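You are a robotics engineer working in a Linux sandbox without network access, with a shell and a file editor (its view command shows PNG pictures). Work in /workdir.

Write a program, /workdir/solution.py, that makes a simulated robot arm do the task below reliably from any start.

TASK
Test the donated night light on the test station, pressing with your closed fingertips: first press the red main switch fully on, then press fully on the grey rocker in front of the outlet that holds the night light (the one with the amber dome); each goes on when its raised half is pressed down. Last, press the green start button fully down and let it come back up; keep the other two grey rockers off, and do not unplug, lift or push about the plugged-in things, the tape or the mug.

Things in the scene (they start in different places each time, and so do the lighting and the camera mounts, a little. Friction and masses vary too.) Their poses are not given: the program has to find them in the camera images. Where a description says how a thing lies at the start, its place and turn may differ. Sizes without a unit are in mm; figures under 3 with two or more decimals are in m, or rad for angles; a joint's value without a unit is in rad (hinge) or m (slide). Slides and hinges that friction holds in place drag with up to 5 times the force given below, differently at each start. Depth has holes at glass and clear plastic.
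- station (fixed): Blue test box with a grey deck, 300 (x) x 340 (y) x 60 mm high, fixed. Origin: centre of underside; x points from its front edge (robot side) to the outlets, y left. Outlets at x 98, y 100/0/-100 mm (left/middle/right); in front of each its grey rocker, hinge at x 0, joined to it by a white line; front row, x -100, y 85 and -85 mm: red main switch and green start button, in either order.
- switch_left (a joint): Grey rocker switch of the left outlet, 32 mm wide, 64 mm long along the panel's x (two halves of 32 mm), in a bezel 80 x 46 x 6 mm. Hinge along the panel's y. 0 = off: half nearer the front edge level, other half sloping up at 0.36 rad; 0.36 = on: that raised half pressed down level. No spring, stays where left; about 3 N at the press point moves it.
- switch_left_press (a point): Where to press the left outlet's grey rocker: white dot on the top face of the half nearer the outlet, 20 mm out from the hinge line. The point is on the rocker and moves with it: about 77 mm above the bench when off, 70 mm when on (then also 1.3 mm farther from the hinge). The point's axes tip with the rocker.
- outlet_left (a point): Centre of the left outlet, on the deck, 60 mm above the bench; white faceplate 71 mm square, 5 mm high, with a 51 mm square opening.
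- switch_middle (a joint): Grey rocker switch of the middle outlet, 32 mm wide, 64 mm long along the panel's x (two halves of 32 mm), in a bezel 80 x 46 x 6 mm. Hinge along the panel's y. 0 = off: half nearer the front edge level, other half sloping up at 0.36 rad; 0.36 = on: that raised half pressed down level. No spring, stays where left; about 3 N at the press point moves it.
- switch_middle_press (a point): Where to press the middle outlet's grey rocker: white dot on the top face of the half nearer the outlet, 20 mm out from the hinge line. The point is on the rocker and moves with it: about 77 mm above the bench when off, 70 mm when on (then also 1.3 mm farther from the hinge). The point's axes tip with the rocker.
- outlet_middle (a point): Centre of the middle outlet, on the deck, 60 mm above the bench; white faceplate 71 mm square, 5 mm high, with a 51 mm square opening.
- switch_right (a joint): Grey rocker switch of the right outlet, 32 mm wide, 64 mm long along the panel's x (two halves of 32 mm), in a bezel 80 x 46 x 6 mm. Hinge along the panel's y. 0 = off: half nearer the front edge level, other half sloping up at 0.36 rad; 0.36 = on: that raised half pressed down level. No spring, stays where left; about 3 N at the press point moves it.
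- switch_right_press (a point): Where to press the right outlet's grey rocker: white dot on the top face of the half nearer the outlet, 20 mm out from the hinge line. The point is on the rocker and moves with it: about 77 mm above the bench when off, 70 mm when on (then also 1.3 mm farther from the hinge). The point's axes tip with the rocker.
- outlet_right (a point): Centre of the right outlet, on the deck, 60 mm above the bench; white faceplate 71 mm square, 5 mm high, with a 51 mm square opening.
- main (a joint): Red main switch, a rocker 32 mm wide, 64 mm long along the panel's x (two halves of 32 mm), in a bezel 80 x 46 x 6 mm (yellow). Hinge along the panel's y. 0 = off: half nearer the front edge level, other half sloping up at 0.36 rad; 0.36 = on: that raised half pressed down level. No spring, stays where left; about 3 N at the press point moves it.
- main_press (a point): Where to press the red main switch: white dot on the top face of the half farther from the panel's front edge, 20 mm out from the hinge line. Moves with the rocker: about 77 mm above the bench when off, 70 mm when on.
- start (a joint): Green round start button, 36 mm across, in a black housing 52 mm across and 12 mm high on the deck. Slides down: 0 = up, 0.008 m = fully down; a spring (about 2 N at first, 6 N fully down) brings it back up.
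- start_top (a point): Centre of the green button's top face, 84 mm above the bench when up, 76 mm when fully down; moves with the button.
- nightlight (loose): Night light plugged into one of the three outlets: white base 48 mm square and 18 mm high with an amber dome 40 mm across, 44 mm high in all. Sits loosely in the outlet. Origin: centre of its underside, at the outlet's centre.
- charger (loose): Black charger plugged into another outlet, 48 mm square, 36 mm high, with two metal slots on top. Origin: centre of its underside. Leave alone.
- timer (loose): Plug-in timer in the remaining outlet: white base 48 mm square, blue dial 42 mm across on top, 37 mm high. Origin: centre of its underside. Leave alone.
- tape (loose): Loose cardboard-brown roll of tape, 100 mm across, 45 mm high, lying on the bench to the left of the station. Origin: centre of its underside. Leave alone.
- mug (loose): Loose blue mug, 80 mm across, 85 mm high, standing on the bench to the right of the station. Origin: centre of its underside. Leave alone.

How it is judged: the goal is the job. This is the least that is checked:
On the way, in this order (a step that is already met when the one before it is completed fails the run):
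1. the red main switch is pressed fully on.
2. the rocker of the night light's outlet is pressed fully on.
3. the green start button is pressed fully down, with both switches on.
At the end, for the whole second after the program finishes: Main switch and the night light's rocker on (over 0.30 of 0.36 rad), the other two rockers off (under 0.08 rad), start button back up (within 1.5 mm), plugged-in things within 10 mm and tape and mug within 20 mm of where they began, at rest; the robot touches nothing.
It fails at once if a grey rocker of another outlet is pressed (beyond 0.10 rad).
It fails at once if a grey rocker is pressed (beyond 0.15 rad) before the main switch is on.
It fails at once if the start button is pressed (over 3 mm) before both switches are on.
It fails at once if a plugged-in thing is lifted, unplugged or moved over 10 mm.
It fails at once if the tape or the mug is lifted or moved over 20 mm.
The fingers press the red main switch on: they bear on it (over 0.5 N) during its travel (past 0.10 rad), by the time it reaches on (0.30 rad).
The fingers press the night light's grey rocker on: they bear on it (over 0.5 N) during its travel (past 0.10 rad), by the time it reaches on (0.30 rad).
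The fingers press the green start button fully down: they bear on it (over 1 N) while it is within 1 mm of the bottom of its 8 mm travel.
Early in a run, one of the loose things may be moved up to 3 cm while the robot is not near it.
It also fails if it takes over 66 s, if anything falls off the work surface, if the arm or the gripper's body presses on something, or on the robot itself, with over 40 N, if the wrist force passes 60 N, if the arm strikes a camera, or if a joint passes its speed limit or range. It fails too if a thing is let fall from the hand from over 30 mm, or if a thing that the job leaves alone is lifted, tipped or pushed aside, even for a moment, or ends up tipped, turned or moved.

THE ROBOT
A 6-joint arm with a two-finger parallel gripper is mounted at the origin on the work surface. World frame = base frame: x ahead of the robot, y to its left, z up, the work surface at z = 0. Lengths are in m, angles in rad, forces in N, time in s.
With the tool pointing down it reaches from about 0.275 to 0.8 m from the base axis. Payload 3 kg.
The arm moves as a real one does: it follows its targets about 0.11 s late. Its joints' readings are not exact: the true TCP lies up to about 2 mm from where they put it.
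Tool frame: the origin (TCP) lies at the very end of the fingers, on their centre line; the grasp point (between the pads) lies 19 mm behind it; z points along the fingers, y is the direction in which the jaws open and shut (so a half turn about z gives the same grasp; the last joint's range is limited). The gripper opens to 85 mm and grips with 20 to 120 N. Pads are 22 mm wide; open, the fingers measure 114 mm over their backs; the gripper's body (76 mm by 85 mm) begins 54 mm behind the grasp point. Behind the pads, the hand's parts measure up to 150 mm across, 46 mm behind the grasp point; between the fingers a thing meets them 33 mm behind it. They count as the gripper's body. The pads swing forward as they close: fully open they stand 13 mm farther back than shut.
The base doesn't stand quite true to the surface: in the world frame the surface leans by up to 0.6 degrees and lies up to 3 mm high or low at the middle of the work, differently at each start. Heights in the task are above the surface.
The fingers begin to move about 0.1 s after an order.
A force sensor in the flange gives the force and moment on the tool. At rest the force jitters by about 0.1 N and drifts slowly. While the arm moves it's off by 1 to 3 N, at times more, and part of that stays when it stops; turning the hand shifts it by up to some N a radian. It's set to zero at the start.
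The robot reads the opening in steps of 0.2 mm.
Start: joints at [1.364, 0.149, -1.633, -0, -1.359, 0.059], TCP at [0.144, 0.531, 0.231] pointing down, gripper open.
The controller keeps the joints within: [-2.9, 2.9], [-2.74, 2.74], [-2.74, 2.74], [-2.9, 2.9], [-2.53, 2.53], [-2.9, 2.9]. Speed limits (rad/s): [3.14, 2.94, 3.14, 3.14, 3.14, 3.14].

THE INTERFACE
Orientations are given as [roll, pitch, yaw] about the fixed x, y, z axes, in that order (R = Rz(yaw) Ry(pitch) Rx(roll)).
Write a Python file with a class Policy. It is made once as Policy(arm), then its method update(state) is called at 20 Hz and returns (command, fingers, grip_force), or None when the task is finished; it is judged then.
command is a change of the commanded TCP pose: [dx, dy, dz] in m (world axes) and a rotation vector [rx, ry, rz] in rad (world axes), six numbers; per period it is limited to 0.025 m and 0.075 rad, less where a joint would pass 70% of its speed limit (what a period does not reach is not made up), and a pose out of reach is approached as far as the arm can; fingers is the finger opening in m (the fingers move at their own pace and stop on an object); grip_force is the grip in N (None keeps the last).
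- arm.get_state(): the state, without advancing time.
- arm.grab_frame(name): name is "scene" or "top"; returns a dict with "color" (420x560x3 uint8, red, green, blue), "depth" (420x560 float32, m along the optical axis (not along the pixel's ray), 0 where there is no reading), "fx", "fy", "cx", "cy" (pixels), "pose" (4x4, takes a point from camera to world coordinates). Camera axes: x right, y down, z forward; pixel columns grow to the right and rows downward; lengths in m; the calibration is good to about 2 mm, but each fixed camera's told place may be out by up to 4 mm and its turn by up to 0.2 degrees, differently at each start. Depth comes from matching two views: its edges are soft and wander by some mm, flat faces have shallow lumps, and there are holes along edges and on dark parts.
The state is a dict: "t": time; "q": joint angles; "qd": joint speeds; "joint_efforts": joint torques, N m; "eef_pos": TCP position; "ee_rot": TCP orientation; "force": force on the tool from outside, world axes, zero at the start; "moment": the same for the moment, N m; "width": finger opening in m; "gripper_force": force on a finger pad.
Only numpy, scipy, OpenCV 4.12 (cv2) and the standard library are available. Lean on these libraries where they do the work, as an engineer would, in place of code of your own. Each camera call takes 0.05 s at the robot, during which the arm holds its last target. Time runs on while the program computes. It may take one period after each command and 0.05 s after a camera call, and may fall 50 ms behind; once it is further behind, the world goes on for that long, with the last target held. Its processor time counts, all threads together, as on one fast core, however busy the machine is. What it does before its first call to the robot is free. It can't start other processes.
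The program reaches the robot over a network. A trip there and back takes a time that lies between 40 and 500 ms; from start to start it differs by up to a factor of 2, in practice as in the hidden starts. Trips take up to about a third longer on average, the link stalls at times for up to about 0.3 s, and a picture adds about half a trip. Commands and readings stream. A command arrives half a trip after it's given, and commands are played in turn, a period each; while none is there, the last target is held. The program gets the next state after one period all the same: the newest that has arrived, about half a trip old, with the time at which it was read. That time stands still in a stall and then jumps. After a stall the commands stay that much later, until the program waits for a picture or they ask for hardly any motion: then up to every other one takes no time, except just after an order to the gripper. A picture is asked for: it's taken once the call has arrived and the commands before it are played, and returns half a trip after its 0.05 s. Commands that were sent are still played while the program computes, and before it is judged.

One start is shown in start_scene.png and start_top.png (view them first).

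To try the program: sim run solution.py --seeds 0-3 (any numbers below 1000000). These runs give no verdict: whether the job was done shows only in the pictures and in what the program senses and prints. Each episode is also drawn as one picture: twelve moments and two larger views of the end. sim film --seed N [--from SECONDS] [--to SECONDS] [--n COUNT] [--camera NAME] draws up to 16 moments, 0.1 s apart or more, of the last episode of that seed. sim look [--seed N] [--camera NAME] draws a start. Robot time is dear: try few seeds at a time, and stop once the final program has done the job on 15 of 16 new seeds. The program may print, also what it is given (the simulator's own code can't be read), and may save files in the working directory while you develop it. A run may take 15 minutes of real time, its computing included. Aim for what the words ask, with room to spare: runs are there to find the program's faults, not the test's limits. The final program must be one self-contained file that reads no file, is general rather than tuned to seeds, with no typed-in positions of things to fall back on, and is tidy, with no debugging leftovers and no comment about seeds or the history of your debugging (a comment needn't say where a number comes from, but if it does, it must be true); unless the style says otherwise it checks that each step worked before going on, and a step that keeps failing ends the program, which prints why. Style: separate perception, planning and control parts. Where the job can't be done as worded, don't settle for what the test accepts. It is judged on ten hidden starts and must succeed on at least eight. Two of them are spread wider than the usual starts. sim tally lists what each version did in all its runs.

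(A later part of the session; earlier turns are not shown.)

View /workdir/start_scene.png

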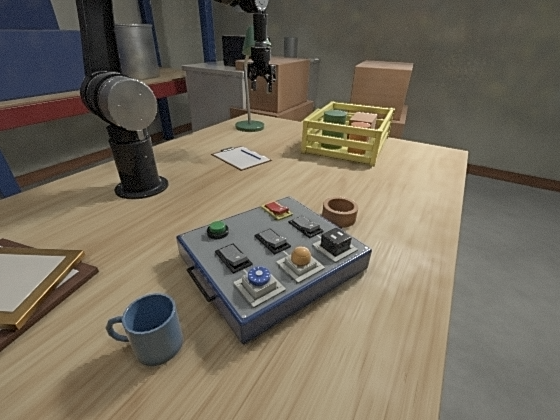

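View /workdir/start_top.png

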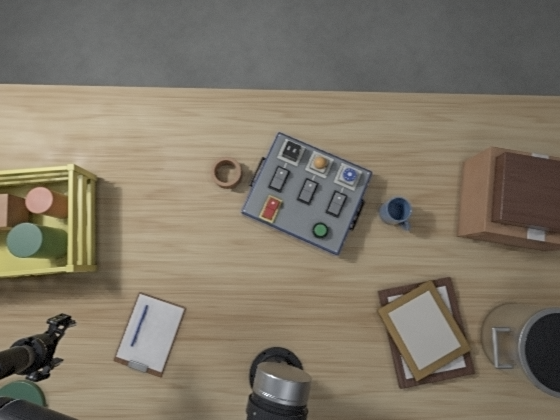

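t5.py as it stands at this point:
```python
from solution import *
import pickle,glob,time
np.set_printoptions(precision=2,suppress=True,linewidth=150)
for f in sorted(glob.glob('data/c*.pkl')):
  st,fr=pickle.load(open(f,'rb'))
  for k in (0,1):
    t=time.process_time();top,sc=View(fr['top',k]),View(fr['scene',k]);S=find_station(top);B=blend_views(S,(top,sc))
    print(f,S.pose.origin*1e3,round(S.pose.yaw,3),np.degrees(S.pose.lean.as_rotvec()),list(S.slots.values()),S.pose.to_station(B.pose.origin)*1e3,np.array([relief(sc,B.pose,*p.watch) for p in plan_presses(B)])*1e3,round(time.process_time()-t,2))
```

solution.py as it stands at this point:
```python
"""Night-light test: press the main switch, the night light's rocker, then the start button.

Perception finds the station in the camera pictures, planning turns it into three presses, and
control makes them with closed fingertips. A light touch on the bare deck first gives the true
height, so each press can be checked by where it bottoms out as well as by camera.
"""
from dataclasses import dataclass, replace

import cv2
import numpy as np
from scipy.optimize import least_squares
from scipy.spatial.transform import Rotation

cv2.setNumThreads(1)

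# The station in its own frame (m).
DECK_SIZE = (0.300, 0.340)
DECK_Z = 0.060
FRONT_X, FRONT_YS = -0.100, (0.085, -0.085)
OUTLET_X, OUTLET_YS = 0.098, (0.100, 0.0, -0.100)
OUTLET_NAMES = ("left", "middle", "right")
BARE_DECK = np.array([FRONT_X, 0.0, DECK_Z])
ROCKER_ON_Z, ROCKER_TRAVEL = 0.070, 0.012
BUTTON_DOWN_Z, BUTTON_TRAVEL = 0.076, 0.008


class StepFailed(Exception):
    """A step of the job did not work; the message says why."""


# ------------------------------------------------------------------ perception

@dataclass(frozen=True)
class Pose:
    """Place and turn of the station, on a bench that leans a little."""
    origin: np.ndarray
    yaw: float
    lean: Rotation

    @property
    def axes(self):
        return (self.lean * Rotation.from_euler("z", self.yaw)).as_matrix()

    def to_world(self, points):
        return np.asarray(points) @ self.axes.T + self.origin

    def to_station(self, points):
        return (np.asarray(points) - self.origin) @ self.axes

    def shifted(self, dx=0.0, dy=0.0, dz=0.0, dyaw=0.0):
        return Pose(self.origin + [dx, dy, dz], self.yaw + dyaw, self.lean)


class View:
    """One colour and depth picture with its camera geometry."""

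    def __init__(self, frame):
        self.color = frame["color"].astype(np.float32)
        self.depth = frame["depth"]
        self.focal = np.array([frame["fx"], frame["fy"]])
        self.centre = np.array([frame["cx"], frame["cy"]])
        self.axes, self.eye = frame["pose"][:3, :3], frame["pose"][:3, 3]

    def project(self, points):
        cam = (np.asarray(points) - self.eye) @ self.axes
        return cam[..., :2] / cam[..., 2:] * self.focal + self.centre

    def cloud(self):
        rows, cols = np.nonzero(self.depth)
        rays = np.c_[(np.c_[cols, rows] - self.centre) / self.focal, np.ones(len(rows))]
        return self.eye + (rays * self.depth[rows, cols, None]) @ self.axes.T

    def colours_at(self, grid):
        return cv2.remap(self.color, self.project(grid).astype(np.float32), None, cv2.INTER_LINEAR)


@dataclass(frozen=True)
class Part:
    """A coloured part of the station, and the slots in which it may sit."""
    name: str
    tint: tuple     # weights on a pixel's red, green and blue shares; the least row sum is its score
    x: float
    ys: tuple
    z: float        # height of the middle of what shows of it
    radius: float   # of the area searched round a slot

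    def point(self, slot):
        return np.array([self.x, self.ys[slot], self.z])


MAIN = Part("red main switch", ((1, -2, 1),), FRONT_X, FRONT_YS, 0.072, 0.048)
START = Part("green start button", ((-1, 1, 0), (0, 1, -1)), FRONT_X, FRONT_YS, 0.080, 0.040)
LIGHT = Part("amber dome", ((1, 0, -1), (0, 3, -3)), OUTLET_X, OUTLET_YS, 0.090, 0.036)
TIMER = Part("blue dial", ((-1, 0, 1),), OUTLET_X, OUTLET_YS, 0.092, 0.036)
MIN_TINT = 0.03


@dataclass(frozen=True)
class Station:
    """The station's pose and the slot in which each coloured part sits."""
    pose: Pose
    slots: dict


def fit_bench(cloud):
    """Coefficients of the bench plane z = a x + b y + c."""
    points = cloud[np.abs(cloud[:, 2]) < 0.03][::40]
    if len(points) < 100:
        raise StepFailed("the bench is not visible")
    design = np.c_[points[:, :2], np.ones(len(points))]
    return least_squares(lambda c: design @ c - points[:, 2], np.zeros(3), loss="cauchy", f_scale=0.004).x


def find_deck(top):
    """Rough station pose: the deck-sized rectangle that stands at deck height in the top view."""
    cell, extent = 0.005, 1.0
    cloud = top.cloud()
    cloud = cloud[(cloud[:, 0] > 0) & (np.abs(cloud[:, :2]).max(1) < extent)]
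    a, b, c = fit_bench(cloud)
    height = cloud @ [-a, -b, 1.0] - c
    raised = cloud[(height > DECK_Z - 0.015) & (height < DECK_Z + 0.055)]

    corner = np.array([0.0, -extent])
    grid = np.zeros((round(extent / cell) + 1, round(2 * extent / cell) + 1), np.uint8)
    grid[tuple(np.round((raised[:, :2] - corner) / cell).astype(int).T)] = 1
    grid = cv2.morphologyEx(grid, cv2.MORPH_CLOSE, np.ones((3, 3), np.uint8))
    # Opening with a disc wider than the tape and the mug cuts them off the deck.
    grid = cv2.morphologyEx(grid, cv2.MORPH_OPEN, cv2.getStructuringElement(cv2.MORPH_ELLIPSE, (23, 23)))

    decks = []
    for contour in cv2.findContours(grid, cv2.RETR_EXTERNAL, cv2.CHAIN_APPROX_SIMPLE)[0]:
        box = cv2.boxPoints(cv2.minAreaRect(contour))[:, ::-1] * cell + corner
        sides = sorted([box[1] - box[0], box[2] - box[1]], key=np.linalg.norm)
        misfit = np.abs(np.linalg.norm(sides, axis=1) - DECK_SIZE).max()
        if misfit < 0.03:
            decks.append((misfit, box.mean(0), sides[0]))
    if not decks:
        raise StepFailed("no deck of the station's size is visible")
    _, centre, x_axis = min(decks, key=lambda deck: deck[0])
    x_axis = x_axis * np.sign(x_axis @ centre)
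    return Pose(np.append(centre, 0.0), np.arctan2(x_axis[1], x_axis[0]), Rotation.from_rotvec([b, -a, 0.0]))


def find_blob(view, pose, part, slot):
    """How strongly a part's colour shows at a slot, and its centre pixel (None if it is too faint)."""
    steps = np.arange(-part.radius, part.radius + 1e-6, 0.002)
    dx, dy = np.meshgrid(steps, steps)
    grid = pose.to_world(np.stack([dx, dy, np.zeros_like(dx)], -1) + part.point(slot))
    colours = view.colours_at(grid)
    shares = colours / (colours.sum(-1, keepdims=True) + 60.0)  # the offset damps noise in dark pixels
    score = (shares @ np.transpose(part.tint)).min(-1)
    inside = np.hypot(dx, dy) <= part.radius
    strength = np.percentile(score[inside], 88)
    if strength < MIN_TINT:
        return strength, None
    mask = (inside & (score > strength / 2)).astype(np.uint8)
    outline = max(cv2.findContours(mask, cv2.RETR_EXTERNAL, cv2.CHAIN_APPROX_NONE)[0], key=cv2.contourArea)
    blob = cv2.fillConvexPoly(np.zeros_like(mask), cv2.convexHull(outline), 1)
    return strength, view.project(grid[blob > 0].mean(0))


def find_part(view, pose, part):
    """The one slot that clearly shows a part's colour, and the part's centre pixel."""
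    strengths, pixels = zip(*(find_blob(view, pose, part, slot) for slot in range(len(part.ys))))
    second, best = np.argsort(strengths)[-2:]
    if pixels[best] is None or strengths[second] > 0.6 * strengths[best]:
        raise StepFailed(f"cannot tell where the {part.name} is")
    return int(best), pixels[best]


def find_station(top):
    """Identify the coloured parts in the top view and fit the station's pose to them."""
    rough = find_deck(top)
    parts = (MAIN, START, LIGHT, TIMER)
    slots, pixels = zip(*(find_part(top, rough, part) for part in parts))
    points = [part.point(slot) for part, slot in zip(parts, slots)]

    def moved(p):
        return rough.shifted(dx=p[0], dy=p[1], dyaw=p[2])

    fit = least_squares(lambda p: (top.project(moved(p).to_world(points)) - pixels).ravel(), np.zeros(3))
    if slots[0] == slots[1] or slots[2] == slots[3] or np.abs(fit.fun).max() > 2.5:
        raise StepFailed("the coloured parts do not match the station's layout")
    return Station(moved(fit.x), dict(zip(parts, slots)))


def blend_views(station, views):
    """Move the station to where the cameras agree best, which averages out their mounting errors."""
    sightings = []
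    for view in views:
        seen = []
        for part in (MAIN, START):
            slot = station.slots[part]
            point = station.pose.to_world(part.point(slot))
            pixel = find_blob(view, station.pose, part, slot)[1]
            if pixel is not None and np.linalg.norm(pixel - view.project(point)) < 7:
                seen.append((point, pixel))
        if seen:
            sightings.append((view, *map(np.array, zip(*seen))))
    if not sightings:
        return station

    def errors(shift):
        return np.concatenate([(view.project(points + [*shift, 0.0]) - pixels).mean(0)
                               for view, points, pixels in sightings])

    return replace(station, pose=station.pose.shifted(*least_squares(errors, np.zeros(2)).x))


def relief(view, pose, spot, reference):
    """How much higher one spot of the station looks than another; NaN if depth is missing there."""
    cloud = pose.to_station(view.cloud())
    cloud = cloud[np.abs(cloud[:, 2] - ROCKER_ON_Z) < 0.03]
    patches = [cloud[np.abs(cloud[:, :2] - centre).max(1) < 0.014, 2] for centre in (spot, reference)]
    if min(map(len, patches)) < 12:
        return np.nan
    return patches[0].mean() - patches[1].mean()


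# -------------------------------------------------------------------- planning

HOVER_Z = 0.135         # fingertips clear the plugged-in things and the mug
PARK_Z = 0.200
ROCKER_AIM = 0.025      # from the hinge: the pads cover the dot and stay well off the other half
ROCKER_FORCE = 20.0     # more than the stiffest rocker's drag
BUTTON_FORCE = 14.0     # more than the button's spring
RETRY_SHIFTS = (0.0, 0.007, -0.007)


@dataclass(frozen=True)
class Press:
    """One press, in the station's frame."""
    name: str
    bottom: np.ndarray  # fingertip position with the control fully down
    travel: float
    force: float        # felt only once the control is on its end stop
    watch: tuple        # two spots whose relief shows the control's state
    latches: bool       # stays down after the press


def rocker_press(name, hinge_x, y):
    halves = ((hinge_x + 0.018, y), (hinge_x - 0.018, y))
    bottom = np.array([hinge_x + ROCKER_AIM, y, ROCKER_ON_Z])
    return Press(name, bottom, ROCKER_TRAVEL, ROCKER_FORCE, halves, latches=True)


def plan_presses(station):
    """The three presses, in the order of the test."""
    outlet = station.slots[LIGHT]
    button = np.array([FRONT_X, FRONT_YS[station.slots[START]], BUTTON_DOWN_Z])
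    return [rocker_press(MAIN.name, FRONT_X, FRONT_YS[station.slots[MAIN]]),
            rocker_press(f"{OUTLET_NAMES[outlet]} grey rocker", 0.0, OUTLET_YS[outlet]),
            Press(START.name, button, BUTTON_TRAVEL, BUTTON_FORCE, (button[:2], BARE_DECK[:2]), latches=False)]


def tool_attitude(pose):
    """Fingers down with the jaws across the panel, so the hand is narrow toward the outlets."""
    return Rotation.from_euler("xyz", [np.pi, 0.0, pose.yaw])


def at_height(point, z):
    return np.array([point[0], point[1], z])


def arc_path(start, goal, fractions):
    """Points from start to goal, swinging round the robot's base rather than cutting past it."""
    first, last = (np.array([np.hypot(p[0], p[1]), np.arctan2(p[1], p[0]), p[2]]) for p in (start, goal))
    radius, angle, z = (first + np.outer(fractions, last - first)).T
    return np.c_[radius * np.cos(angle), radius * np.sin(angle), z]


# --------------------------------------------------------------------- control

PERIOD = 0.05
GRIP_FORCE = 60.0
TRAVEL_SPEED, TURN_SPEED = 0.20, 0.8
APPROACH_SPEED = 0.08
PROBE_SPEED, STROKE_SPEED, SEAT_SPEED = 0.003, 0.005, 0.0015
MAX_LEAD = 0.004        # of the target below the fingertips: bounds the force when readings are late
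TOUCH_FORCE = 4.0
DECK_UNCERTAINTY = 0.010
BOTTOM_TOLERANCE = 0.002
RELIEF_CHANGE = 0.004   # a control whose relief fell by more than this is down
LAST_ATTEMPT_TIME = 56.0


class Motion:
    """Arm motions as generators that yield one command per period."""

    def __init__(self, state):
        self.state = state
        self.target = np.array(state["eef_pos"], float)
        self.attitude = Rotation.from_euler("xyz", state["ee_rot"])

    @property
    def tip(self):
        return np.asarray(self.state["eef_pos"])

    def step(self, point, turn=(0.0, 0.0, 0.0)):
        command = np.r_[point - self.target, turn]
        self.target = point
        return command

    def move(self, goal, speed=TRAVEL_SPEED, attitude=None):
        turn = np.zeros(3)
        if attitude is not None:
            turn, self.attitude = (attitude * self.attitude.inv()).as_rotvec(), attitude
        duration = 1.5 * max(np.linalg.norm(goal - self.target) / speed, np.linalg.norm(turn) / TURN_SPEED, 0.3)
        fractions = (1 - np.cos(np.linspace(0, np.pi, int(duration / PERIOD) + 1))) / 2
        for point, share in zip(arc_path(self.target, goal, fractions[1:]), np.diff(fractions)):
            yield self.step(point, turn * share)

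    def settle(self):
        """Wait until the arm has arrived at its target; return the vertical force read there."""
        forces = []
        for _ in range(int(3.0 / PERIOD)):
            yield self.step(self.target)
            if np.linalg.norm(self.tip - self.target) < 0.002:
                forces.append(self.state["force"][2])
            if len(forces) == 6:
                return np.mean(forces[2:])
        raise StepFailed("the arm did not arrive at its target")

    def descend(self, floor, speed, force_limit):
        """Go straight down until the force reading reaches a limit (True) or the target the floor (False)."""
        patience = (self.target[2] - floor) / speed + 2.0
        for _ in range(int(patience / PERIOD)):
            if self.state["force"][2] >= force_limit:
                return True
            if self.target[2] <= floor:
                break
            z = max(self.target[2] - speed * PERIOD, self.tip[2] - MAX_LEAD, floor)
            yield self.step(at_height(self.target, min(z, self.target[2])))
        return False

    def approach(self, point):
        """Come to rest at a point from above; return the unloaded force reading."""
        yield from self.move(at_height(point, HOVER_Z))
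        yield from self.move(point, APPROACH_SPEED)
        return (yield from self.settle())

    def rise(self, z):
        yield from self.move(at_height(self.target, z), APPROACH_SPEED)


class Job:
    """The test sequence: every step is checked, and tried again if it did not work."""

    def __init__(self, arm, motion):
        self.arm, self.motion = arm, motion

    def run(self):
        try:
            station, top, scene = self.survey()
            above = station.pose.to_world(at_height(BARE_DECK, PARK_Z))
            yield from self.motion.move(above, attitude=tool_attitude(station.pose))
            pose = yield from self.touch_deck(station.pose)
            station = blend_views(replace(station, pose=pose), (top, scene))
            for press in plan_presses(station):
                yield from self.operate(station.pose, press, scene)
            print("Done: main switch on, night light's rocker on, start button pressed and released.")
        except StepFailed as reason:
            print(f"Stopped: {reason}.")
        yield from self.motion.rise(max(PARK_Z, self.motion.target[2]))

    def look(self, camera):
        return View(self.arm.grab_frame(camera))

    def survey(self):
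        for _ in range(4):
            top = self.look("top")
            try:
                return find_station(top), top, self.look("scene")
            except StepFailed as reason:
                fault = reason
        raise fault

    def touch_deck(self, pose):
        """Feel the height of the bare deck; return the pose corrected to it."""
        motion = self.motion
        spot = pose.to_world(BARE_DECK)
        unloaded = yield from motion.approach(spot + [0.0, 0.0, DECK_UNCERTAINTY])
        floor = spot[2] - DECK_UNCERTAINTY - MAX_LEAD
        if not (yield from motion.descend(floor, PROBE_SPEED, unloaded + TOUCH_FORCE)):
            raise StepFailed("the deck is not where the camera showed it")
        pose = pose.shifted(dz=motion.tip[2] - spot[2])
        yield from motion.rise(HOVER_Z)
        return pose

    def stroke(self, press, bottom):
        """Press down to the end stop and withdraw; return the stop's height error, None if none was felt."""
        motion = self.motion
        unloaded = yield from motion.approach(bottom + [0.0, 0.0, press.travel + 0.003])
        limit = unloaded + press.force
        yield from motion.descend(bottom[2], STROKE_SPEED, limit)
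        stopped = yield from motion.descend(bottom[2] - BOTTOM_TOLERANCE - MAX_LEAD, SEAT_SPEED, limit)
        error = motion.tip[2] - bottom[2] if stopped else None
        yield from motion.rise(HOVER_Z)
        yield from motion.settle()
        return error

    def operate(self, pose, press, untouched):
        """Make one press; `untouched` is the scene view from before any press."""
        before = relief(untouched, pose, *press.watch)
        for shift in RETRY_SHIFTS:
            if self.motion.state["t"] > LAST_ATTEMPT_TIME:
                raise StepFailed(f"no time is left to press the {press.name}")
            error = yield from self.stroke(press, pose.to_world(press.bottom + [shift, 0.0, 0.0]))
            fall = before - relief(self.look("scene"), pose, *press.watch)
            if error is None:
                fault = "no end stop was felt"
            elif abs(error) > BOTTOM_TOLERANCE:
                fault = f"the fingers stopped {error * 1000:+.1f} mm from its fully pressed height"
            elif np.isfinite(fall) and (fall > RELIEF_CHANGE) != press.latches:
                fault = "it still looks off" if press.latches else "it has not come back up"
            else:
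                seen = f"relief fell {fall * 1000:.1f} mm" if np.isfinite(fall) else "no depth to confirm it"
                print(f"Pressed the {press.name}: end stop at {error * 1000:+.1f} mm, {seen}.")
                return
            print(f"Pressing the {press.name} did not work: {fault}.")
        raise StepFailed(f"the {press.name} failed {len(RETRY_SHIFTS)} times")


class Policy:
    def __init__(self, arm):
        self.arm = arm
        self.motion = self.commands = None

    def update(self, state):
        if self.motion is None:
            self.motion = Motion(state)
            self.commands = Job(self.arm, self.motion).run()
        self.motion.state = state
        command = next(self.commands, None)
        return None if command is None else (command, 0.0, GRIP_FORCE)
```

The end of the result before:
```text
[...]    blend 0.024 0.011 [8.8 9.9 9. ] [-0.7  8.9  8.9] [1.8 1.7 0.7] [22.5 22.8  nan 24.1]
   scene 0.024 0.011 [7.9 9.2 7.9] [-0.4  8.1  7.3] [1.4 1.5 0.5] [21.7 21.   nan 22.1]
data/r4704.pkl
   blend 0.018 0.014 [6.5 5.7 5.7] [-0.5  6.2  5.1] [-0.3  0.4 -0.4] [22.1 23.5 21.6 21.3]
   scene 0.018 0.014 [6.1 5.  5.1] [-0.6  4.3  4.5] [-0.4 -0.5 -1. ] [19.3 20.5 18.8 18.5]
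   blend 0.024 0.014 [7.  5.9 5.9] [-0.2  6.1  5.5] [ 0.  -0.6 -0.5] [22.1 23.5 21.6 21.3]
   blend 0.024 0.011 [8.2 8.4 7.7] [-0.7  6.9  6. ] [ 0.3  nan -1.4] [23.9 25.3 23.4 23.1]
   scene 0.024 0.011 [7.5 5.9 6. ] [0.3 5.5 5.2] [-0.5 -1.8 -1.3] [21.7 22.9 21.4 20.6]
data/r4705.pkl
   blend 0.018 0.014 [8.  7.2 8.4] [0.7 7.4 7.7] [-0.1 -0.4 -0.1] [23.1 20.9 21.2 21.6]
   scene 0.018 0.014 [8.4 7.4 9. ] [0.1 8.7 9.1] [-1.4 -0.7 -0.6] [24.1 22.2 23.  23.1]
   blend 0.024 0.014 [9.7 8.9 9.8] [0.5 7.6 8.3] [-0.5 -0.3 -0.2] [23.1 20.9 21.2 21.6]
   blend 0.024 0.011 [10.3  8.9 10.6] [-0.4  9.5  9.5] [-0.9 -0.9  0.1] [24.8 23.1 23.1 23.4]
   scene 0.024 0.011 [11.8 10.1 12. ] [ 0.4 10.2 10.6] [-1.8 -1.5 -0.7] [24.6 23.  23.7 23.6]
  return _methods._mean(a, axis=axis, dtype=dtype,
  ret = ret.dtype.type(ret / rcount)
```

```bash
cd /workdir; python3 - <<'E'
s=open('solution.py').read()
def R(a,b):
    global s
    assert s.count(a)==1,a
    s=s.replace(a,b)
R(".max(1) < 0.014, 2]",".max(1) < 0.012, 2]")
R("((hinge_x + 0.018, y), (hinge_x - 0.018, y))","((hinge_x + 0.023, y), (hinge_x - 0.023, y))")
R("""    latches: bool       # stays down after the press
""","""    down_fall: float    # the control is down if that relief has fallen by more than this
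    latches: bool       # stays down after the press
""")
R("ROCKER_FORCE, halves, latches=True)","ROCKER_FORCE, halves, down_fall=0.0035, latches=True)")
R("""BUTTON_FORCE, (button[:2], BARE_DECK[:2]), latches=False)]""","""BUTTON_FORCE, (button[:2], BARE_DECK[:2]),
                  down_fall=0.005, latches=False)]""")
R("RELIEF_CHANGE = 0.004   # a control whose relief fell by more than this is down\n","")
R("(fall > RELIEF_CHANGE)","(fall > press.down_fall)")
R("APPROACH_SPEED = 0.08","APPROACH_SPEED = 0.12")
R("= 0.003, 0.005, 0.0015","= 0.0025, 0.005, 0.0015")
R("MAX_LEAD = 0.004        # of the target below the fingertips: bounds the force when readings are late\n",
"""# How far the target may run below the fingertips, which bounds the force when readings are late.
MAX_LEAD, SEAT_LEAD = 0.004, 0.006
""")
R("def descend(self, floor, speed, force_limit):","def descend(self, floor, speed, force_limit, lead=MAX_LEAD):")
R("self.tip[2] - MAX_LEAD, floor)","self.tip[2] - lead, floor)")
R("motion.descend(bottom[2] - BOTTOM_TOLERANCE - MAX_LEAD, SEAT_SPEED, limit)","motion.descend(bottom[2] - BOTTOM_TOLERANCE - SEAT_LEAD, SEAT_SPEED, limit, SEAT_LEAD)")
R("A light touch on the bare deck","A touch on the bare deck")
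open('solution.py','w').write(s)
open('fault.py','w').write(s.replace("RETRY_SHIFTS = (0.0, 0.007, -0.007)","RETRY_SHIFTS = (0.0, 0.007, -0.007)\nBAD=[-0.021]").replace("press.bottom + [shift, 0.0, 0.0]","press.bottom + [shift+(BAD.pop() if BAD else 0), 0.0, 0.0]"))
E
cat > t7.py <<'E'
from solution import *
import pickle,glob
rng=np.random.default_rng(0);n=bad=0;worst=0
for f in sorted(glob.glob('data/c*.pkl')):
  st,fr=pickle.load(open(f,'rb'));S=find_station(View(fr['top',0]))
  for k in range(25):
    F=dict(fr['top',1]);g=rng.uniform(.4,1.6)*rng.uniform(.88,1.12,3)
    F['color']=np.clip(F['color']*g+rng.uniform(0,30)+rng.normal(0,3,F['color'].shape),0,255).astype('u1')
    T=np.eye(4);a=rng.uniform(-.5,.5);T[:3,:3]=Rotation.from_euler('z',a).as_matrix();T[:3,3]=S.pose.origin-T[:3,:3]@S.pose.origin+[*rng.uniform(-.08,.08,2),0];F['pose']=T@F['pose'];n+=1
    try:
        Q=find_station(View(F));assert Q.slots==S.slots
        worst=max(worst,np.linalg.norm(Q.pose.origin-(T@[*S.pose.origin,1])[:3]))
    except StepFailed as e: bad+=1;print(f,g.round(2),round(a,2),e)
print(n,bad,worst)
E
python3 t7.py; sim run fault.py --seeds 1
```

```text
data/c0_867.pkl [0.52 0.48 0.57] -0.06 cannot tell where the green start button is
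data/c0_867.pkl [0.9  0.74 0.88] -0.11 cannot tell where the green start button is
data/c1_868.pkl [0.58 0.53 0.62] -0.14 cannot tell where the green start button is
data/c2_864.pkl [0.73 0.63 0.77] -0.5 cannot tell where the green start button is
data/c3_865.pkl [0.51 0.42 0.48] 0.23 cannot tell where the green start button is
data/c4_1600.pkl [1.35 1.21 1.46] -0.13 cannot tell where the green start button is
data/c4_1600.pkl [1.65 1.34 1.59] -0.13 cannot tell where the green start button is
data/c4_1600.pkl [1.13 0.9  0.96] 0.46 cannot tell where the green start button is
data/c5_1602.pkl [0.83 0.78 0.91] -0.07 cannot tell where the green start button is
data/c5_1602.pkl [0.85 0.76 0.9 ] 0.1 cannot tell where the green start button is
150 10 0.0020948425835677397
seed 1: ran (45.82 s)
  peaks (forces smoothed over 0.04 s; joint_speed as a share of its limit): {'wrist_N': 26.19, 'joint_speed': 0.18}
  printed:
    Pressing the red main switch did not work: the fingers stopped +3.1 mm from its fully pressed height.
    Pressed the red main switch: end stop at +0.1 mm, relief fell 10.6 mm.
    Pressed the middle grey rocker: end stop at -0.0 mm, relief fell 9.0 mm.
    Pressed the green start button: end stop at -0.5 mm, relief fell -1.8 mm.
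    Done: main switch on, night light's rocker on, start button pressed and released.
seed 1 drawn, picture: /workdir/pics/film_13_1.png
1 run
```

```bash
cd /workdir; python3 - <<'E'
s=open('solution.py').read()
s=s.replace('''    colours = view.colours_at(grid)
''','''    colours = view.colours_at(grid) * white_balance(view, pose)
''')
s=s.replace('''def find_blob(''','''def white_balance(view, pose):
    """Channel gains that make the deck look neutral grey."""
    x, y = np.meshgrid(np.linspace(-0.13, 0.04, 20), np.linspace(-0.15, 0.15, 30))
    deck = pose.to_world(np.stack([x, y, np.full_like(x, DECK_Z)], -1))
    grey = np.median(view.colours_at(deck), axis=(0, 1)) + 1.0
    return grey.mean() / grey


def find_blob(''')
open('solution.py','w').write(s)
E
python3 t7.py; python3 t5.py | awk 'NR%2'
```

```text
150 0 0.0014415461235391985
data/c0_867.pkl [ 550.91 -150.04    0.  ] 0.061 [ 0.03 -0.49  0.  ] [1, 0, 2, 0] [ 2.96 -1.93 -0.03] [ 2.34  1.7  22.3 ] 0.32
data/c1_868.pkl [584.18  58.12   0.  ] -0.214 [0.2  0.56 0.  ] [1, 0, 1, 2] [ 3.79 -1.6   0.04] [ 4.27  1.88 22.78] 0.32
data/c2_864.pkl [574.04  39.56   0.  ] -0.352 [0.4  0.08 0.  ] [1, 0, 0, 1] [-3.64 -0.34 -0.01] [-0.05 -0.36 22.36] 0.32
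data/c3_865.pkl [595.47  15.63   0.  ] -0.206 [ 0.41 -0.16  0.  ] [1, 0, 2, 1] [-1.06 -2.03  0.02] [-0.18 -0.32 19.65] 0.32
data/c4_1600.pkl [578.45 -78.27   0.  ] -0.606 [-0.12  0.48  0.  ] [1, 0, 0, 1] [-1.36  2.35  0.01] [ 2.07  2.01 24.64] 0.32
data/c5_1602.pkl [538.69 -42.86   0.  ] 0.014 [0.53 0.09 0.  ] [0, 1, 1, 0] [ 2.83 -0.62  0.01] [ 2.04  1.36 23.66] 0.32
```

```bash
cd /workdir; sim run solution.py --seeds 100-107
```

```text
seed 100: ran (41.37 s)
  peaks (forces smoothed over 0.04 s; joint_speed as a share of its limit): {'wrist_N': 25.11, 'joint_speed': 0.18}
  printed:
    Pressed the red main switch: end stop at -0.1 mm, relief fell 7.5 mm.
    Pressed the right grey rocker: end stop at -0.4 mm, relief fell 9.5 mm.
    Pressed the green start button: end stop at -0.4 mm, relief fell 0.9 mm.
    Done: main switch on, night light's rocker on, start button pressed and released.
seed 101: ran (41.88 s)
  peaks (forces smoothed over 0.04 s; joint_speed as a share of its limit): {'wrist_N': 24.31, 'joint_speed': 0.18}
  printed:
    Pressed the red main switch: end stop at -0.3 mm, relief fell 8.4 mm.
    Pressed the right grey rocker: end stop at -0.5 mm, relief fell 10.4 mm.
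    Pressed the green start button: end stop at -0.0 mm, relief fell -1.0 mm.
    Done: main switch on, night light's rocker on, start button pressed and released.
seed 102: ran (41.83 s)
  peaks (forces smoothed over 0.04 s; joint_speed as a share of its limit): {'wrist_N': 24.37, 'joint_speed': 0.21}
  printed:
    Pressed the red main switch: end stop at -0.0 mm, relief fell 8.8 mm.
    Pressed the left grey rocker: end stop at -0.5 mm, relief fell 10.7 mm.
    Pressed the green start button: end stop at -0.4 mm, relief fell -1.1 mm.
    Done: main switch on, night light's rocker on, start button pressed and released.
seed 103: ran (41.65 s)
  peaks (forces smoothed over 0.04 s; joint_speed as a share of its limit): {'wrist_N': 28.06, 'joint_speed': 0.19}
  printed:
    Pressed the red main switch: end stop at -0.5 mm, relief fell 9.6 mm.
    Pressed the right grey rocker: end stop at -0.1 mm, relief fell 11.8 mm.
    Pressed the green start button: end stop at +0.1 mm, relief fell 0.5 mm.
    Done: main switch on, night light's rocker on, start button pressed and released.
seed 104: ran (42.88 s)
  peaks (forces smoothed over 0.04 s; joint_speed as a share of its limit): {'wrist_N': 26.78, 'joint_speed': 0.2}
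  printed:
    Pressed the red main switch: end stop at -0.1 mm, relief fell 7.1 mm.
    Pressed the left grey rocker: end stop at +0.2 mm, relief fell 10.4 mm.
    Pressed the green start button: end stop at -0.3 mm, relief fell 0.8 mm.
    Done: main switch on, night light's rocker on, start button pressed and released.
seed 105: ran (35.98 s)
  peaks (forces smoothed over 0.04 s; joint_speed as a share of its limit): {'wrist_N': 23.52, 'joint_speed': 0.16}
  printed:
    Pressed the red main switch: end stop at +0.0 mm, relief fell 9.3 mm.
    Pressed the middle grey rocker: end stop at -0.5 mm, relief fell 9.1 mm.
    Pressed the green start button: end stop at -0.4 mm, relief fell -0.3 mm.
    Done: main switch on, night light's rocker on, start button pressed and released.
seed 106: ran (40.77 s)
  peaks (forces smoothed over 0.04 s; joint_speed as a share of its limit): {'wrist_N': 24.78, 'joint_speed': 0.17}
  printed:
    Pressed the red main switch: end stop at -0.2 mm, relief fell 6.6 mm.
    Pressed the middle grey rocker: end stop at -0.1 mm, relief fell 9.5 mm.
    Pressed the green start button: end stop at -0.1 mm, relief fell -1.4 mm.
    Done: main switch on, night light's rocker on, start button pressed and released.
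seed 107: ran (41.53 s)
  peaks (forces smoothed over 0.04 s; joint_speed as a share of its limit): {'wrist_N': 23.24, 'joint_speed': 0.2}
  printed:
    Pressed the red main switch: end stop at -0.7 mm, relief fell 8.4 mm.
    Pressed the right grey rocker: end stop at -0.9 mm, relief fell 7.3 mm.
    Pressed the green start button: end stop at +0.2 mm, relief fell -0.4 mm.
    Done: main switch on, night light's rocker on, start button pressed and released.
seed 100 drawn, picture: /workdir/pics/film_21_100.png
seed 101 drawn, picture: /workdir/pics/film_21_101.png
seed 102 drawn, picture: /workdir/pics/film_21_102.png
seed 103 drawn, picture: /workdir/pics/film_21_103.png
seed 104 drawn, picture: /workdir/pics/film_21_104.png
seed 105 drawn, picture: /workdir/pics/film_21_105.png
seed 106 drawn, picture: /workdir/pics/film_21_106.png
seed 107 drawn, picture: /workdir/pics/film_21_107.png
8 run
```

```bash
cd /workdir; sim run solution.py --seeds 108-115; python3 - <<'E'
import cv2,glob,numpy as np
T=[]
for s in range(100,116):
    im=cv2.imread(glob.glob(f'pics/film_*_{s}.png')[0])
    a=cv2.resize(im[:225,:300][70:200,60:260],(400,260),interpolation=2);b=im[675:,600:][140:400,120:520].copy()
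    cv2.putText(a,str(s),(5,25),0,.8,(0,255,255),2);T.append(np.hstack([a,b]))
for k in (0,1): cv2.imwrite(f'end{k}.png',cv2.resize(np.vstack([np.hstack(T[8*k+i:8*k+i+2]) for i in range(0,8,2)]),None,fx=1.3,fy=1.3,interpolation=2))
E
```

View /workdir/end0.png

View /workdir/end1.png

```text
seed 108: ran (38.92 s)
  peaks (forces smoothed over 0.04 s; joint_speed as a share of its limit): {'wrist_N': 23.05, 'joint_speed': 0.18}
  printed:
    Pressed the red main switch: end stop at -0.3 mm, relief fell 8.7 mm.
    Pressed the right grey rocker: end stop at -0.1 mm, relief fell 8.7 mm.
    Pressed the green start button: end stop at -0.0 mm, relief fell -0.6 mm.
    Done: main switch on, night light's rocker on, start button pressed and released.
seed 109: ran (41.36 s)
  peaks (forces smoothed over 0.04 s; joint_speed as a share of its limit): {'wrist_N': 25.39, 'joint_speed': 0.2}
  printed:
    Pressed the red main switch: end stop at +0.1 mm, relief fell 7.1 mm.
    Pressed the right grey rocker: end stop at -0.2 mm, relief fell 8.8 mm.
    Pressed the green start button: end stop at -0.4 mm, relief fell -0.6 mm.
    Done: main switch on, night light's rocker on, start button pressed and released.
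seed 110: ran (39.68 s)
  peaks (forces smoothed over 0.04 s; joint_speed as a share of its limit): {'wrist_N': 31.74, 'joint_speed': 0.19}
  printed:
    Pressed the red main switch: end stop at -0.1 mm, relief fell 5.6 mm.
    Pressed the right grey rocker: end stop at +0.3 mm, relief fell 8.0 mm.
    Pressed the green start button: end stop at -0.1 mm, relief fell 1.8 mm.
    Done: main switch on, night light's rocker on, start button pressed and released.
seed 111: ran (41.13 s)
  peaks (forces smoothed over 0.04 s; joint_speed as a share of its limit): {'wrist_N': 25.27, 'joint_speed': 0.2}
  printed:
    Pressed the red main switch: end stop at -0.0 mm, relief fell 8.7 mm.
    Pressed the right grey rocker: end stop at -0.4 mm, relief fell 10.5 mm.
    Pressed the green start button: end stop at -0.3 mm, relief fell 2.9 mm.
    Done: main switch on, night light's rocker on, start button pressed and released.
seed 112: ran (40.98 s)
  peaks (forces smoothed over 0.04 s; joint_speed as a share of its limit): {'wrist_N': 30.72, 'joint_speed': 0.16}
  printed:
    Pressed the red main switch: end stop at -0.4 mm, relief fell 7.1 mm.
    Pressed the right grey rocker: end stop at -0.2 mm, relief fell 11.5 mm.
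    Pressed the green start button: end stop at +0.0 mm, relief fell -0.2 mm.
    Done: main switch on, night light's rocker on, start button pressed and released.
seed 113: ran (39.93 s)
  peaks (forces smoothed over 0.04 s; joint_speed as a share of its limit): {'wrist_N': 25.28, 'joint_speed': 0.18}
  printed:
    Pressed the red main switch: end stop at -0.2 mm, relief fell 9.4 mm.
    Pressed the left grey rocker: end stop at -0.4 mm, relief fell 6.4 mm.
    Pressed the green start button: end stop at -0.2 mm, relief fell -0.8 mm.
    Done: main switch on, night light's rocker on, start button pressed and released.
seed 114: ran (44.94 s)
  peaks (forces smoothed over 0.04 s; joint_speed as a share of its limit): {'wrist_N': 28.68, 'joint_speed': 0.19}
  printed:
    Pressed the red main switch: end stop at -0.0 mm, relief fell 8.7 mm.
    Pressed the right grey rocker: end stop at -0.2 mm, relief fell 9.0 mm.
    Pressed the green start button: end stop at -0.3 mm, relief fell -0.8 mm.
    Done: main switch on, night light's rocker on, start button pressed and released.
seed 115: ran (42.0 s)
  peaks (forces smoothed over 0.04 s; joint_speed as a share of its limit): {'wrist_N': 24.71, 'joint_speed': 0.15}
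  printed:
    Pressed the red main switch: end stop at -0.3 mm, relief fell 8.9 mm.
    Pressed the middle grey rocker: end stop at -0.5 mm, relief fell 11.7 mm.
    Pressed the green start button: end stop at -0.1 mm, relief fell 1.1 mm.
    Done: main switch on, night light's rocker on, start button pressed and released.
seed 108 drawn, picture: /workdir/pics/film_29_108.png
seed 109 drawn, picture: /workdir/pics/film_29_109.png
seed 110 drawn, picture: /workdir/pics/film_29_110.png
seed 111 drawn, picture: /workdir/pics/film_29_111.png
seed 112 drawn, picture: /workdir/pics/film_29_112.png
seed 113 drawn, picture: /workdir/pics/film_29_113.png
seed 114 drawn, picture: /workdir/pics/film_29_114.png
seed 115 drawn, picture: /workdir/pics/film_29_115.png
8 run
```

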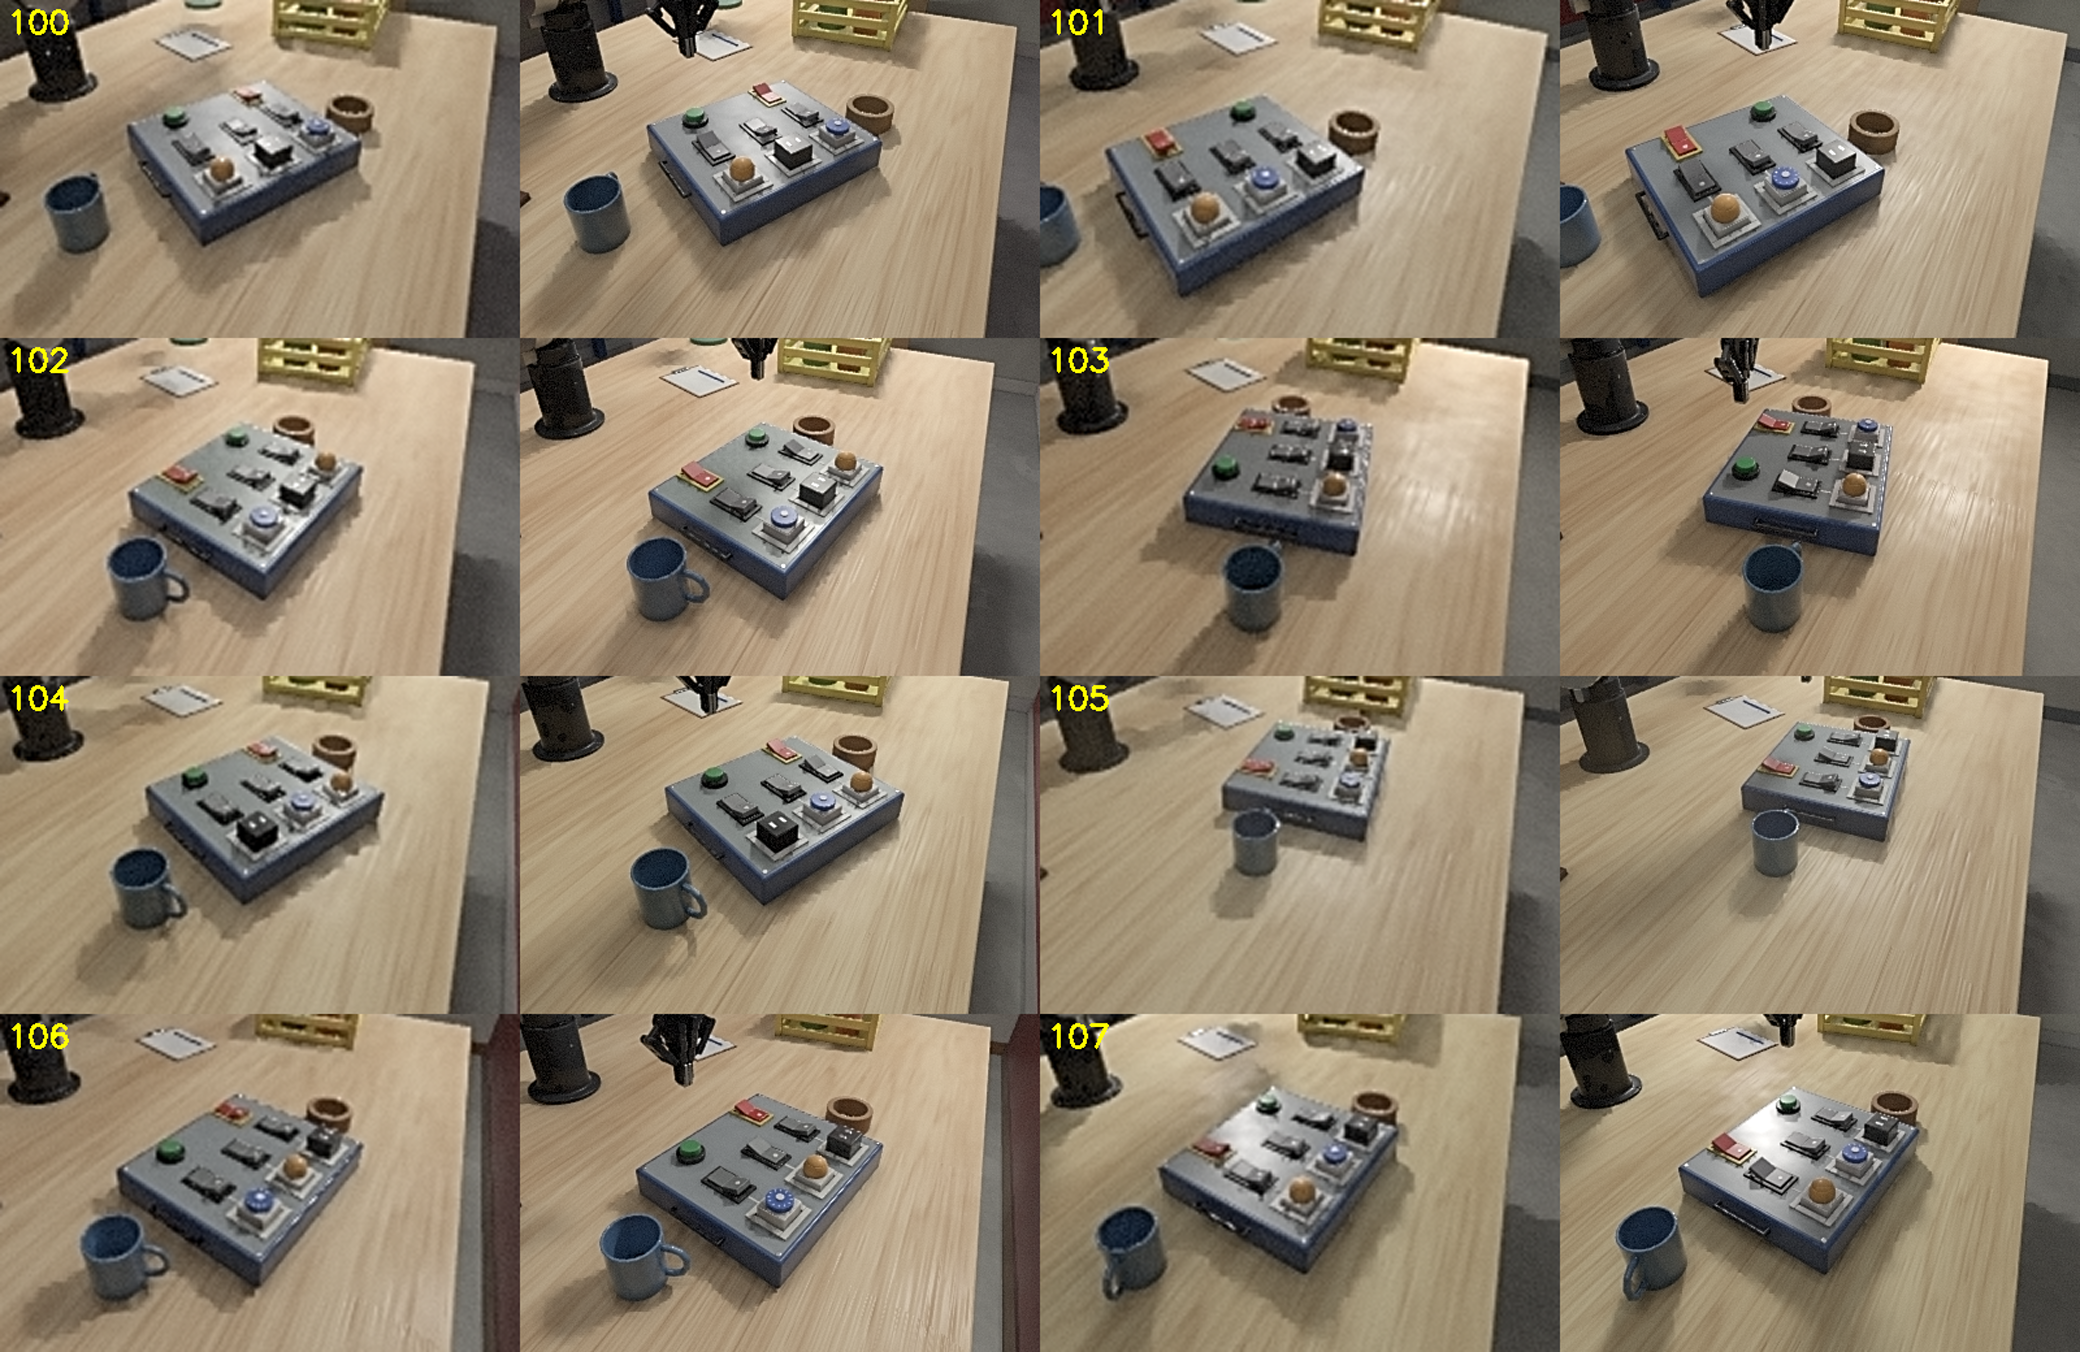

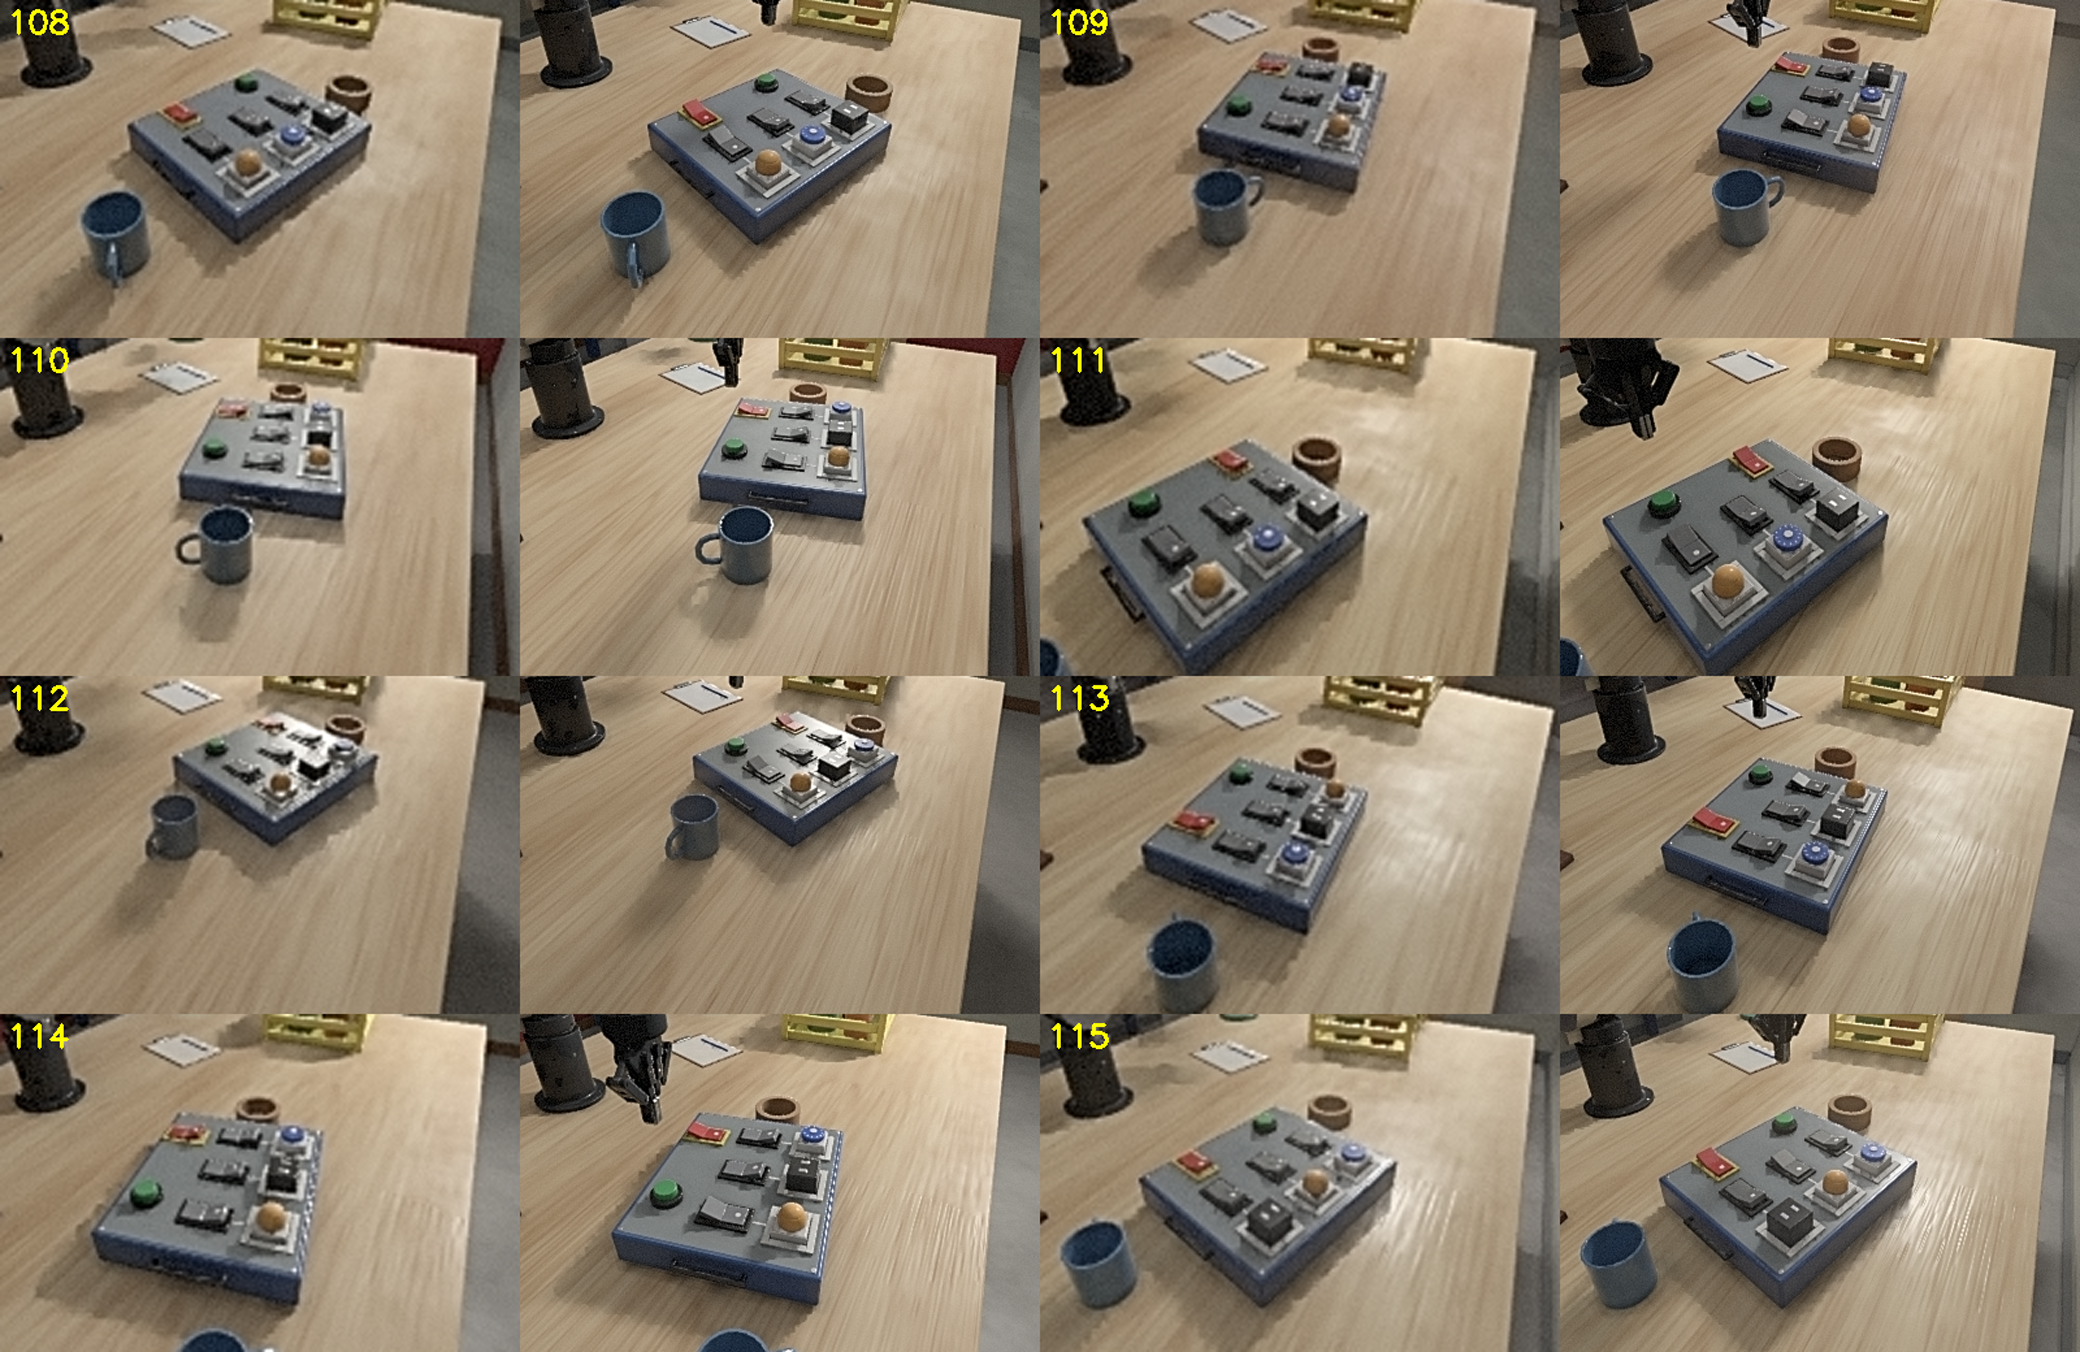

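```bash
cd /workdir; sim tally; rm -rf data __pycache__ t[0-9].py an.py pl.py view.py cap.py exp.py perc.py dev.py logged.py fault.py a.png b.png end?.png; python3 -m pyflakes solution.py 2>&1 | head -3; grep -nE "open\(|seed|pickle" solution.py; ls
```

```text
version 1, cap.py: 6 runs, on seeds 0-5; peak wrist force 0 N, highest fall 0 mm, largest shift of a thing to be left alone 0 mm
version 2, exp.py: 2 runs, on seeds 0-1; peak wrist force 33 N, highest fall 0 mm, largest shift of a thing to be left alone 0 mm
version 3, logged.py: 4 runs, on seeds 2-5; peak wrist force 26 N, highest fall 0 mm, largest shift of a thing to be left alone 0 mm
version 4, fault.py: 1 runs, on seeds 1; peak wrist force 26 N, highest fall 0 mm, largest shift of a thing to be left alone 0 mm
version 5, solution.py as it stands: 16 runs, on seeds 100-115; peak wrist force 32 N, highest fall 0 mm, largest shift of a thing to be left alone 0 mm
pics
solution.py
start_scene.png
start_top.png
```

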